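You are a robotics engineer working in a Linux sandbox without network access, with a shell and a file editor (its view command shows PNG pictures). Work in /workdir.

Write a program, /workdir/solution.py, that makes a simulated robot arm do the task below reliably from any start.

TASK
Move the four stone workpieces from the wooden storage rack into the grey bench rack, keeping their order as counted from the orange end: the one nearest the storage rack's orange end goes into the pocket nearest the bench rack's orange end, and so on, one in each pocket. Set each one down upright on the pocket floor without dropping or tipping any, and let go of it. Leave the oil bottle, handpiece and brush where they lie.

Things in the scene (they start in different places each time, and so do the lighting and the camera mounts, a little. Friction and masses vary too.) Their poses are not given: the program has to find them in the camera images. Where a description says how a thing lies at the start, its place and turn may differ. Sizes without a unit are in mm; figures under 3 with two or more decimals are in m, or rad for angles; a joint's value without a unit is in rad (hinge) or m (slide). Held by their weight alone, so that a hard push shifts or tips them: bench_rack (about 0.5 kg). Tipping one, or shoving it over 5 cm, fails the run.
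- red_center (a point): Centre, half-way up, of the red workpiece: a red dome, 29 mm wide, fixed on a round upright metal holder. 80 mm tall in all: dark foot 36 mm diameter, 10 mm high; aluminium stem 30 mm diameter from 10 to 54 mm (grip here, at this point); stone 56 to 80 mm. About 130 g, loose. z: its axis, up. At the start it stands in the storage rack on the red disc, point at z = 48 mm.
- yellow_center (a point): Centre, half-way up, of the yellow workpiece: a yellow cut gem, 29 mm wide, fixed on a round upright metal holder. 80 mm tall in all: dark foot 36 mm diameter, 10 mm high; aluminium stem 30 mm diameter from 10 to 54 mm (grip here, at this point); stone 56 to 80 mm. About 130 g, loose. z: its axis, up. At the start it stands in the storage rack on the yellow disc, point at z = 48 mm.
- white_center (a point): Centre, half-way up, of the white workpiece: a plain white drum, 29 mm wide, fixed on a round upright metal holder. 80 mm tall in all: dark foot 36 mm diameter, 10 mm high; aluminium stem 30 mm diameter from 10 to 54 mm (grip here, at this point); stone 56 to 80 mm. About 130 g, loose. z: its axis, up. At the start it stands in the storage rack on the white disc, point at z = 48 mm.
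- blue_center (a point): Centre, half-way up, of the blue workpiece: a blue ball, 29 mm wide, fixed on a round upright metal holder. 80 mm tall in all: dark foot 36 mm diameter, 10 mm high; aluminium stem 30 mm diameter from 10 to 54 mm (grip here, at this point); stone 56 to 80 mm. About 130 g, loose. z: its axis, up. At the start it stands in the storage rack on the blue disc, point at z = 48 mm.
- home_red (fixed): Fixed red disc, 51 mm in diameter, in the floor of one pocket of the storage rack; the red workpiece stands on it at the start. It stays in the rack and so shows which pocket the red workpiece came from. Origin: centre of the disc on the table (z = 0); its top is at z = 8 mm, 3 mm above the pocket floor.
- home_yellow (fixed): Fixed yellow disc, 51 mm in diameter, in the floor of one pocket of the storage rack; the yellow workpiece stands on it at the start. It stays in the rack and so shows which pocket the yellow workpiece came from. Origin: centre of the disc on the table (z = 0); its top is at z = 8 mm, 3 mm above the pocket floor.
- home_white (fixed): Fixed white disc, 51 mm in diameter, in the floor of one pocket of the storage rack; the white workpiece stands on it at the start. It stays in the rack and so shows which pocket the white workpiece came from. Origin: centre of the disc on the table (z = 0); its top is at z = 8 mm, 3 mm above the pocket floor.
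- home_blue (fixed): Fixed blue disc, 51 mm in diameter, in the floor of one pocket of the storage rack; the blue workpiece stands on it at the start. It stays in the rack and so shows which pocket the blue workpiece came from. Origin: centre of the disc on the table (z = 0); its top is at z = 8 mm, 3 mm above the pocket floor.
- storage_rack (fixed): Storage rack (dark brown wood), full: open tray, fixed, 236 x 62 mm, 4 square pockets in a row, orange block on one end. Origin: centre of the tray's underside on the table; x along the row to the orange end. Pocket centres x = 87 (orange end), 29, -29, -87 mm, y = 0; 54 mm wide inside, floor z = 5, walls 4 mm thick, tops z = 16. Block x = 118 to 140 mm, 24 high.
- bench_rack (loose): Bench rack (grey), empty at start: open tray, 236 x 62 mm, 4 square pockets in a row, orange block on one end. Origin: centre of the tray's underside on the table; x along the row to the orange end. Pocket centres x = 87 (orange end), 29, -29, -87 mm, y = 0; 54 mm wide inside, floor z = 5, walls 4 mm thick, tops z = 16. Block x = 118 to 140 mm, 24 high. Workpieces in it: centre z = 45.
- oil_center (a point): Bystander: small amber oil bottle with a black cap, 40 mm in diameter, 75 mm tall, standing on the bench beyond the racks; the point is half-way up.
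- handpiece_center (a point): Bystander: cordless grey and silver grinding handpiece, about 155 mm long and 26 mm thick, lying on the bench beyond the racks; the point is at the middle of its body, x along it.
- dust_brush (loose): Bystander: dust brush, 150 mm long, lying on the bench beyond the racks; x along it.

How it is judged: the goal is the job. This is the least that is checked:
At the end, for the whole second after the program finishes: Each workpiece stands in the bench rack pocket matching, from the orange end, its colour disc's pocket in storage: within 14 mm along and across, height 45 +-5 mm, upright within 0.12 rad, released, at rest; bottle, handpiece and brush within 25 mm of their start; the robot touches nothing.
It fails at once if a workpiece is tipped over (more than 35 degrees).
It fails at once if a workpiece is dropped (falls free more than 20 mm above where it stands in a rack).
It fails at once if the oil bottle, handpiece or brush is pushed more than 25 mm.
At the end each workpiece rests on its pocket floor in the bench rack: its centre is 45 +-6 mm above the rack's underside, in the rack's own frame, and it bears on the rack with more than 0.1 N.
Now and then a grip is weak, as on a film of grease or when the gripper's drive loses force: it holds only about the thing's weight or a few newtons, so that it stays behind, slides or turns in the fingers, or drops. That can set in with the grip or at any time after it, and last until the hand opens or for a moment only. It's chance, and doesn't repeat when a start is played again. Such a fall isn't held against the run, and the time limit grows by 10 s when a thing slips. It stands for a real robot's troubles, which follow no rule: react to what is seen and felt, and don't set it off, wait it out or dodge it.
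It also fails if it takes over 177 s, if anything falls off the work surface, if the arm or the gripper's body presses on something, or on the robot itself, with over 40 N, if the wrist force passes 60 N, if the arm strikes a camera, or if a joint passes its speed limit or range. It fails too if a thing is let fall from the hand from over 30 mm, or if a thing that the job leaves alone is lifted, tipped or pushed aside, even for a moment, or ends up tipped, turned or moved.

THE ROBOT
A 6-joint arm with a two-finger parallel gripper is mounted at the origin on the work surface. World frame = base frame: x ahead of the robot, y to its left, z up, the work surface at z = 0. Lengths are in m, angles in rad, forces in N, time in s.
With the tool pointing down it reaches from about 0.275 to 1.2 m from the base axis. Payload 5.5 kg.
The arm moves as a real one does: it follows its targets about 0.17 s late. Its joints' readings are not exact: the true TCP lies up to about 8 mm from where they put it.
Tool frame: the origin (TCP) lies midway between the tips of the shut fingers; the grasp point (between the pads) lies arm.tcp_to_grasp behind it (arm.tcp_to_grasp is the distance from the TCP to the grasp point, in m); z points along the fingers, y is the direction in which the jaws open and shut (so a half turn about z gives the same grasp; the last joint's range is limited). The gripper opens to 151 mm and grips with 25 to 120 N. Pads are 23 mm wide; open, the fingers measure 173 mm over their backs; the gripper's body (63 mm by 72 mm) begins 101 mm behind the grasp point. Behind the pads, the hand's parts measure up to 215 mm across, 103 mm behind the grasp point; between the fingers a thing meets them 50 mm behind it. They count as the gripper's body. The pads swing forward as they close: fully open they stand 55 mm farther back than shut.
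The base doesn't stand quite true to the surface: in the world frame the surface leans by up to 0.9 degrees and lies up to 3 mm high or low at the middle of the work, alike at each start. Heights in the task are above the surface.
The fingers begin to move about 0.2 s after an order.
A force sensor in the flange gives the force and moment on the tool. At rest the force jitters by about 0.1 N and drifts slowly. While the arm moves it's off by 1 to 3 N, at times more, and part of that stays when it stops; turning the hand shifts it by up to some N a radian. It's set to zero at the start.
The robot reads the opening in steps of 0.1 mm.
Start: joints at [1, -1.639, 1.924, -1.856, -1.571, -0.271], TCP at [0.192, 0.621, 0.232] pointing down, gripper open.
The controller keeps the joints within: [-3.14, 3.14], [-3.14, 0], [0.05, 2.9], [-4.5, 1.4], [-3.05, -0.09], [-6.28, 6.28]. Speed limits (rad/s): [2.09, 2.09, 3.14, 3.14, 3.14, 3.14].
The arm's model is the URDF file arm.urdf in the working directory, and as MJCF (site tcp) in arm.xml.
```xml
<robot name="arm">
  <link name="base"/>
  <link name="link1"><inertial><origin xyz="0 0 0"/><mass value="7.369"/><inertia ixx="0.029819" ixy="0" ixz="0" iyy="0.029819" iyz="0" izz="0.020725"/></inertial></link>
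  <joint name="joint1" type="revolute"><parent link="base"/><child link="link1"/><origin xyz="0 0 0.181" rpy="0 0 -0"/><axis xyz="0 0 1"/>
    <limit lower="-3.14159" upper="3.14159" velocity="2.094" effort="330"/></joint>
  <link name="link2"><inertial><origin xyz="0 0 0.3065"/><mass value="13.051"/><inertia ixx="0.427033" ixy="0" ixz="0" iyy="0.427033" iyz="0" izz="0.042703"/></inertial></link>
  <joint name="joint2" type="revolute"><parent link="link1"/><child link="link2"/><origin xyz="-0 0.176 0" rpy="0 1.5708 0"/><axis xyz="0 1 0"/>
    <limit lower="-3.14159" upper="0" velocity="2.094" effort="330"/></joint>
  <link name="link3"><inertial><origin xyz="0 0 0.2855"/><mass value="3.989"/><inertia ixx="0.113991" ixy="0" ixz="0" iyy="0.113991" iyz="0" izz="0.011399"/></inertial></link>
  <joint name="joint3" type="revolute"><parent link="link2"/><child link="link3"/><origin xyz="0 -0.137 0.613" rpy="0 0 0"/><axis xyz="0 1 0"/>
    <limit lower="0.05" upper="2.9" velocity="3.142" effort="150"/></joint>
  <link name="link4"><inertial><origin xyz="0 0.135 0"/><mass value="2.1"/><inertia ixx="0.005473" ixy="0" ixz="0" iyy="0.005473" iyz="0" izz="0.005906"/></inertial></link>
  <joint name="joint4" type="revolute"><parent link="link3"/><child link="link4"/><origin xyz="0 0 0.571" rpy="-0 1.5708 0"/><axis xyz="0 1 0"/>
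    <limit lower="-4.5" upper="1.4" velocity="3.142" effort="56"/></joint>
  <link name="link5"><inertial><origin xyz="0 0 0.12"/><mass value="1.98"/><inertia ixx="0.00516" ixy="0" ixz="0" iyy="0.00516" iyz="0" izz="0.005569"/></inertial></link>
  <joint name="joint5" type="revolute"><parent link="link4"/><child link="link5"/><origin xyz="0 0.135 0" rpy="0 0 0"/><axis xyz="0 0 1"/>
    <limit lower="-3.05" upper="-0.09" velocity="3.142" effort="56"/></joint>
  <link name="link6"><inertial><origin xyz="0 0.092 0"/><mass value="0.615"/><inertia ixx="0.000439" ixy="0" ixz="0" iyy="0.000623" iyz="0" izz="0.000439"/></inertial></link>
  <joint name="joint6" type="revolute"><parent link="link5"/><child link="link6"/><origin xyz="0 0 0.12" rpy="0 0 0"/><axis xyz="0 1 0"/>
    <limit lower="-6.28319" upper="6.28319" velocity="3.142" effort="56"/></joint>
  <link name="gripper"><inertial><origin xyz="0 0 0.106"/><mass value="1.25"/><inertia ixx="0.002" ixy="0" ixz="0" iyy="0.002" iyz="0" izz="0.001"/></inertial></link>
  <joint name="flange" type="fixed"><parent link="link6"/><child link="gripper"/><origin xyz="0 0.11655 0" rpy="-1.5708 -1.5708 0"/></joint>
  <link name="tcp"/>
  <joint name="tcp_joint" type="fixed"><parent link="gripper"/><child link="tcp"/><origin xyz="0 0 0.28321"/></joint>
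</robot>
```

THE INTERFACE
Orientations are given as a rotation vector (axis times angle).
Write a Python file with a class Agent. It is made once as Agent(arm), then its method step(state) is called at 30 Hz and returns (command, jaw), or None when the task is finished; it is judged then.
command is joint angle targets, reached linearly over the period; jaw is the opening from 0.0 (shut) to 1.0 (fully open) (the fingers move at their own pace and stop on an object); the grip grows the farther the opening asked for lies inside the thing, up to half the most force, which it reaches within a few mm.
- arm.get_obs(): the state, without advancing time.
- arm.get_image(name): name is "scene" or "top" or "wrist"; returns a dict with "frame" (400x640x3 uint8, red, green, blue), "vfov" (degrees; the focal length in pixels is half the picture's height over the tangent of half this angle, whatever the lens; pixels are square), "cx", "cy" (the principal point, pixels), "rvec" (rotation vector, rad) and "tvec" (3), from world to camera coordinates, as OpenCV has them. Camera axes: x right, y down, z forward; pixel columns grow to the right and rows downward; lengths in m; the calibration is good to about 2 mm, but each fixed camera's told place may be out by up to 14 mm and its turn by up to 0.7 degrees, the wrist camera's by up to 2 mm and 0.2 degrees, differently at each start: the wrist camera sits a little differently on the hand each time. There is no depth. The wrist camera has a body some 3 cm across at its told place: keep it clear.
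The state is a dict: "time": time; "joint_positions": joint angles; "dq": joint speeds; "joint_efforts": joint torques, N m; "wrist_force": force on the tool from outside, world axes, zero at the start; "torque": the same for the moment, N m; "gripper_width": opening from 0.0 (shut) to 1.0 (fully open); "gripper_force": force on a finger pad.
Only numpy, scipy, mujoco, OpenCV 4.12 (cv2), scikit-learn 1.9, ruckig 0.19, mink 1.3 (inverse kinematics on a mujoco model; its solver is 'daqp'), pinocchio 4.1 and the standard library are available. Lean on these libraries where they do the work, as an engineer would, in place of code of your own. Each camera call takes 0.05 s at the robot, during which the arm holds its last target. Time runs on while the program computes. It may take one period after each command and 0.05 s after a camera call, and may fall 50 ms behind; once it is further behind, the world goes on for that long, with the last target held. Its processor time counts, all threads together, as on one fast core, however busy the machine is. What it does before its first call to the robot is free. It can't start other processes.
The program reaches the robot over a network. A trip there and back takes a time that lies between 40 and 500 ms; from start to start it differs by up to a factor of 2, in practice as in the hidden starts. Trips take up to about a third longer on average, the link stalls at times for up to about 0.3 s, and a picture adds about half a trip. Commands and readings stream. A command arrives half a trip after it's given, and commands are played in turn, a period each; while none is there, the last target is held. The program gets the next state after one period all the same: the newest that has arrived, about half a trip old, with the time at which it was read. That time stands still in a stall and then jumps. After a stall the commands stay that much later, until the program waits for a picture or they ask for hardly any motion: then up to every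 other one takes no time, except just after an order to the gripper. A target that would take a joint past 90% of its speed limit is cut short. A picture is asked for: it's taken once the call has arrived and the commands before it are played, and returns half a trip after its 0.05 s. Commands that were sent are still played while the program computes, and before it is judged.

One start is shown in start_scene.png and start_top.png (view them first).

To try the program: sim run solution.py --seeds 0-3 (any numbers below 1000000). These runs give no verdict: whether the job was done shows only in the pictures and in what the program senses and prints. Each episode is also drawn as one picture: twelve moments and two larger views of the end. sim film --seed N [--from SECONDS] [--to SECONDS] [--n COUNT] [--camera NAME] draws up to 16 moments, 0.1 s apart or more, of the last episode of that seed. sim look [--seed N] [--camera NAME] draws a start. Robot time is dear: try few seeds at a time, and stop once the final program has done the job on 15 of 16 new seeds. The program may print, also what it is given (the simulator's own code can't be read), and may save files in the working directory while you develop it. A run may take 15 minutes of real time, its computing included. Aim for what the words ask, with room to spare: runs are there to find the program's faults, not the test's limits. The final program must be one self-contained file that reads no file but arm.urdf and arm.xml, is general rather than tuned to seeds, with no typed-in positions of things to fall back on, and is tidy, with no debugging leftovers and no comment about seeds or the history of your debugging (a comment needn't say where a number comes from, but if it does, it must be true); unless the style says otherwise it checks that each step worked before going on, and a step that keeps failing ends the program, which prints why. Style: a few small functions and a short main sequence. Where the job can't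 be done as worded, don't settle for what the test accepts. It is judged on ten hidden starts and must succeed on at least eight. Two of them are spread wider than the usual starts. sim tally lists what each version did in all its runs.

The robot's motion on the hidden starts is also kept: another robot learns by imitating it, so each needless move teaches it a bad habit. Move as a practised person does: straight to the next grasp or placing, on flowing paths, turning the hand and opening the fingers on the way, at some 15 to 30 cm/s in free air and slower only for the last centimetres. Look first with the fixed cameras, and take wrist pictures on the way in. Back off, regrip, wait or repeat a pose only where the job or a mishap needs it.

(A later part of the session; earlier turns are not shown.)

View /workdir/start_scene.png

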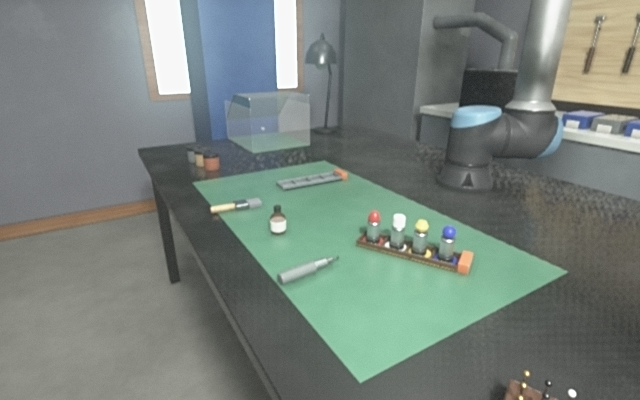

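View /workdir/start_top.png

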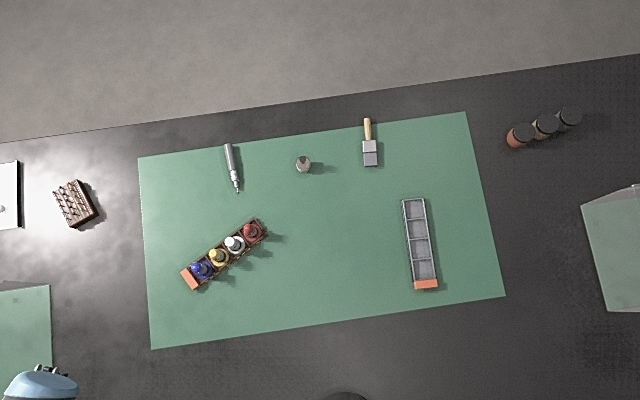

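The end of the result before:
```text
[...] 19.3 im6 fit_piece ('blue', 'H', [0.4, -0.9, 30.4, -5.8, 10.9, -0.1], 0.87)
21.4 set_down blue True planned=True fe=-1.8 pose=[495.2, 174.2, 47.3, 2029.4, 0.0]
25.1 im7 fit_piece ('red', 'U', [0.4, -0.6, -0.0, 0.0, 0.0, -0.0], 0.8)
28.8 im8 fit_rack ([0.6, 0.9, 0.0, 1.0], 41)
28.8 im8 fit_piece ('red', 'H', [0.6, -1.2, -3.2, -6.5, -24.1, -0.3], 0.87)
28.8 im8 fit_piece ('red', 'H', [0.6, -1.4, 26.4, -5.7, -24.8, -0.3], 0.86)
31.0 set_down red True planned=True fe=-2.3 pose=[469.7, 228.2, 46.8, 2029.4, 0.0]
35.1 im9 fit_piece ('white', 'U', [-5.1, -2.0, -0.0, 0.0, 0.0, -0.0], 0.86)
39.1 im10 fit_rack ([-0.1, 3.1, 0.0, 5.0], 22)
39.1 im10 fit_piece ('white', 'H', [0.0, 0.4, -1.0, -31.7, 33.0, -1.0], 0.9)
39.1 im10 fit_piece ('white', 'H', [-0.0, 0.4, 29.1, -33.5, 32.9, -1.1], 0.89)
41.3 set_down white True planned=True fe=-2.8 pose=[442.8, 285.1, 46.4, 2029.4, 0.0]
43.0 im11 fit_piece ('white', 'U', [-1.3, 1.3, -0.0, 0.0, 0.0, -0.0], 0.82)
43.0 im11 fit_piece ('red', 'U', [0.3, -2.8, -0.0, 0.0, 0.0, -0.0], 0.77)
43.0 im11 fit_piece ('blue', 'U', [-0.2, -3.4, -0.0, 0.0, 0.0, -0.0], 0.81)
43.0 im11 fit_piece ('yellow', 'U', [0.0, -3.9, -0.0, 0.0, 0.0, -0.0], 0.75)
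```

```bash
cd /workdir; cat > lg.py <<'E'
import pickle,sys,mujoco,numpy as np
np.set_printoptions(precision=1,suppress=True,linewidth=160,floatmode='fixed',sign=' ')
m=mujoco.MjModel.from_xml_path('arm.xml');d=mujoco.MjData(m)
def fk(q): d.qpos[:]=q;mujoco.mj_kinematics(m,d);return d.site_xpos[0]-.0195*d.site_xmat[0][2::3]
o=pickle.load(open('d/r_%s.pkl'%sys.argv[1],'rb'))
for st,p,j in o['log'][::int(sys.argv[4])]:
    if float(sys.argv[2])<st['time']<float(sys.argv[3]): print('%.2f'%st['time'],p[:3]*1e3,fk(st['joint_positions'])*1e3,j,round(st['gripper_width']*151,1),round(st['gripper_force'],1),st['wrist_force'])
E
python lg.py 117705 22.0 24.6 2; python lg.py 698247 20.5 22.4 2; sim film --seed 6 --from 22.5 --to 28 --n 12 --camera wrist
```

View /workdir/pics/film_20_6.png

```text
22.02 [ 605.9  243.6  104.7] [ 630.2  158.0  147.5] 0.054 54.1 0.0 [-4.8 -0.2  0.6]
22.07 [ 605.8  243.7   92.0] [ 625.9  173.6  147.4] 0.054 54.1 0.0 [-5.3 -0.1  0.4]
22.14 [ 605.8  243.7   80.4] [ 621.2  190.7  146.8] 0.054 54.1 0.0 [-4.4 -1.0  0.7]
22.23 [ 605.8  243.7   70.8] [ 615.9  209.8  144.4] 0.054 54.1 0.0 [-5.3  0.3  1.6]
22.27 [ 605.8  243.7   63.7] [ 613.3  219.3  141.5] 0.054 54.1 0.0 [-6.5  0.3  1.9]
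22.36 [ 605.8  243.7   59.2] [ 610.0  231.0  133.6] 0.054 54.1 0.0 [-5.9 -0.2  1.5]
22.41 [ 605.8  243.7   56.8] [ 608.7  235.6  126.8] 0.054 54.1 0.0 [-5.4  0.2  0.4]
22.48 [ 605.8  243.7   55.9] [ 607.5  239.8  115.0] 0.054 54.1 0.0 [-5.5  0.3  0.9]
22.52 [ 605.8  243.7   55.6] [ 607.1  241.1  107.9] 0.054 54.1 0.0 [-5.7  0.9  1.1]
22.62 [ 605.8  243.7   55.5] [ 606.5  242.7   92.0] 0.054 54.1 0.0 [-4.9 -0.4 -0.4]
22.67 [ 605.8  243.7   55.5] [ 606.2  243.1   84.1] 0.0285 54.1 0.0 [-5.3  0.2 -1.1]
23.16 [ 605.8  243.7   55.5] [ 605.8  243.6   55.9] 0.0285 48.9 0.0 [-4.8 -0.7  0.3]
23.24 [ 605.8  243.7   55.5] [ 605.8  243.7   55.7] 0.0285 35.7 0.0 [-4.8 -1.2  0.5]
23.29 [ 605.8  243.7   55.6] [ 605.9  243.7   55.6] 0.0285 29.3 14.0 [-6.9 -0.5 11.5]
23.37 [ 605.8  243.7   56.3] [ 606.1  243.7   55.8] 0.0285 29.0 19.0 [-5.9 -1.2  4.4]
23.43 [ 605.8  243.7   58.6] [ 606.1  243.7   55.8] 0.0285 29.0 19.0 [-6.2 -1.3  4.9]
23.51 [ 605.8  243.7   63.6] [ 606.1  243.7   55.8] 0.0285 29.0 18.9 [-5.0 -1.1  2.4]
23.56 [ 605.8  243.7   71.9] [ 606.1  243.7   55.8] 0.0285 29.0 18.9 [-4.7 -1.0  2.0]
23.63 [ 605.8  243.7   83.0] [ 605.9  243.7   55.9] 0.0285 29.0 18.8 [-4.8 -1.2 -0.3]
23.71 [ 605.8  243.7   95.6] [ 605.6  243.6   56.7] 0.0285 29.0 18.5 [-5.2 -1.1 -1.7]
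23.77 [ 605.9  243.5  108.7] [ 605.5  243.6   59.0] 0.0285 29.0 17.7 [-5.2 -0.6 -1.9]
23.83 [ 606.1  242.4  121.2] [ 605.5  243.6   62.8] 0.0285 29.0 16.5 [-4.9 -0.2 -2.6]
23.88 [ 606.9  238.9  132.1] [ 605.5  243.6   66.7] 0.0285 29.0 15.3 [-5.3 -0.4 -2.7]
23.93 [ 608.6  231.6  140.0] [ 605.6  243.6   73.6] 0.0285 28.9 13.0 [-4.6 -0.7 -1.1]
24.03 [ 611.3  219.9  144.8] [ 605.8  243.6   86.4] 0.0285 28.6 1.5 [-4.7 -0.9 -1.2]
24.10 [ 614.8  204.5  146.8] [ 605.9  243.4   96.8] 0.0285 28.6 1.1 [-4.1 -0.3 -0.9]
24.17 [ 617.0  195.0  147.8] [ 606.3  242.8  108.2] 0.0285 28.5 0.0 [-5.5 -0.1  0.3]
24.24 [ 618.0  190.3  148.2] [ 607.0  240.2  120.6] 0.0285 28.5 0.0 [-5.0  0.1  0.6]
24.29 [ 618.6  188.0  148.5] [ 607.9  236.8  127.8] 0.0285 28.5 0.0 [-4.4  0.6  0.7]
24.37 [ 618.8  186.9  148.6] [ 610.0  228.1  136.3] 0.0285 28.5 0.0 [-4.9  1.0  1.6]
24.43 [ 618.9  186.3  148.6] [ 612.4  217.6  141.4] 0.0285 28.5 0.0 [-5.0 -0.1  0.4]
24.48 [ 618.9  186.7  148.9] [ 614.1  209.8  143.8] 0.054 28.5 0.0 [-4.3 -1.5 -0.0]
24.57 [ 618.6  188.1  149.9] [ 616.3  199.6  146.3] 0.054 28.5 0.0 [-4.1 -1.6  0.7]
20.51 [ 495.2  174.2   49.0] [ 495.1  174.0   66.0] 0.0285 29.1 19.9 [-2.0  0.6 -2.1]
20.57 [ 495.2  174.2   48.8] [ 495.0  174.1   60.4] 0.0285 29.1 19.9 [-1.7  0.5 -2.0]
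20.63 [ 495.2  174.2   48.6] [ 494.9  174.1   56.6] 0.0285 29.1 19.9 [-1.5  0.8 -2.2]
20.70 [ 495.2  174.2   48.4] [ 494.9  174.1   53.5] 0.0285 29.1 19.9 [-2.1  0.8 -1.9]
20.76 [ 495.2  174.2   48.2] [ 494.9  174.1   51.7] 0.0285 29.1 19.9 [-1.6  0.8 -1.7]
20.85 [ 495.2  174.2   48.0] [ 494.9  174.1   50.0] 0.0285 29.1 19.9 [-1.3  1.6 -1.4]
20.92 [ 495.2  174.2   47.8] [ 495.0  174.1   49.3] 0.0285 29.1 19.9 [-1.6  1.7 -1.5]
20.98 [ 495.2  174.2   47.6] [ 495.0  174.1   48.9] 0.0285 29.1 19.9 [-1.5  1.3 -1.2]
21.05 [ 495.2  174.2   47.4] [ 495.0  174.1   48.5] 0.0285 29.1 19.9 [-1.8  1.1 -1.5]
21.11 [ 495.2  174.2   47.2] [ 495.0  174.2   48.3] 0.0285 29.1 19.9 [-1.9  1.4 -1.3]
21.18 [ 495.2  174.2   47.0] [ 495.0  174.2   48.0] 0.0285 29.1 19.9 [-1.9  1.0 -1.0]
21.25 [ 495.2  174.2   46.8] [ 495.0  174.2   47.8] 0.0285 29.1 19.9 [-1.8  1.0 -1.1]
21.31 [ 495.2  174.2   46.6] [ 495.0  174.1   47.7] 0.0285 29.1 19.9 [-1.8  1.2 -1.4]
21.38 [ 495.2  174.2   46.4] [ 495.0  174.1   47.5] 0.0285 29.1 19.9 [-1.8  1.2 -1.3]
21.44 [ 495.2  174.2   47.3] [ 495.0  174.2   47.3] 0.054 29.1 20.2 [-2.5  1.2  1.8]
21.49 [ 495.2  174.2   47.3] [ 495.2  174.2   47.2] 0.054 29.1 20.4 [-2.9  1.1  3.7]
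21.57 [ 495.2  174.2   47.3] [ 495.4  174.2   47.2] 0.054 29.1 20.8 [-3.2  1.2  6.3]
21.65 [ 495.2  174.2   47.3] [ 495.6  174.2   47.1] 0.054 29.1 21.2 [-3.9  1.3  9.5]
21.72 [ 495.2  174.2   47.3] [ 495.7  174.2   47.2] 0.054 29.1 20.9 [-2.8  1.4  6.5]
21.78 [ 495.2  174.2   47.3] [ 495.6  174.2   47.2] 0.054 29.1 20.4 [-0.8  1.3  1.5]
21.85 [ 495.2  174.2   47.3] [ 495.4  174.2   47.2] 0.054 30.5 0.1 [-1.2  1.5  0.3]
21.92 [ 495.2  174.2   47.6] [ 495.2  174.2   47.2] 0.054 40.7 0.0 [-1.3  1.4  0.2]
21.98 [ 495.2  174.2   48.9] [ 495.2  174.2   47.2] 0.054 51.5 0.0 [-1.0  1.3  0.0]
22.04 [ 495.2  174.2   52.4] [ 495.2  174.2   47.3] 0.054 53.9 0.0 [-1.2  1.2  0.2]
22.10 [ 495.2  174.2   59.1] [ 495.2  174.2   47.3] 0.054 53.9 0.0 [-0.9  1.4  0.1]
22.17 [ 495.2  174.2   68.9] [ 495.2  174.2   47.3] 0.054 53.9 0.0 [-1.2  1.2 -0.1]
22.25 [ 495.2  174.2   80.9] [ 495.1  174.1   47.6] 0.054 53.9 0.0 [-1.0  1.3 -0.1]
22.31 [ 495.2  174.2   93.9] [ 495.1  174.1   48.5] 0.054 53.9 0.0 [-1.4  1.0 -0.2]
22.38 [ 495.2  173.9  107.1] [ 495.0  174.1   50.9] 0.054 53.9 0.0 [-1.8  0.7 -0.6]
picture: /workdir/pics/part_0_6.png
```

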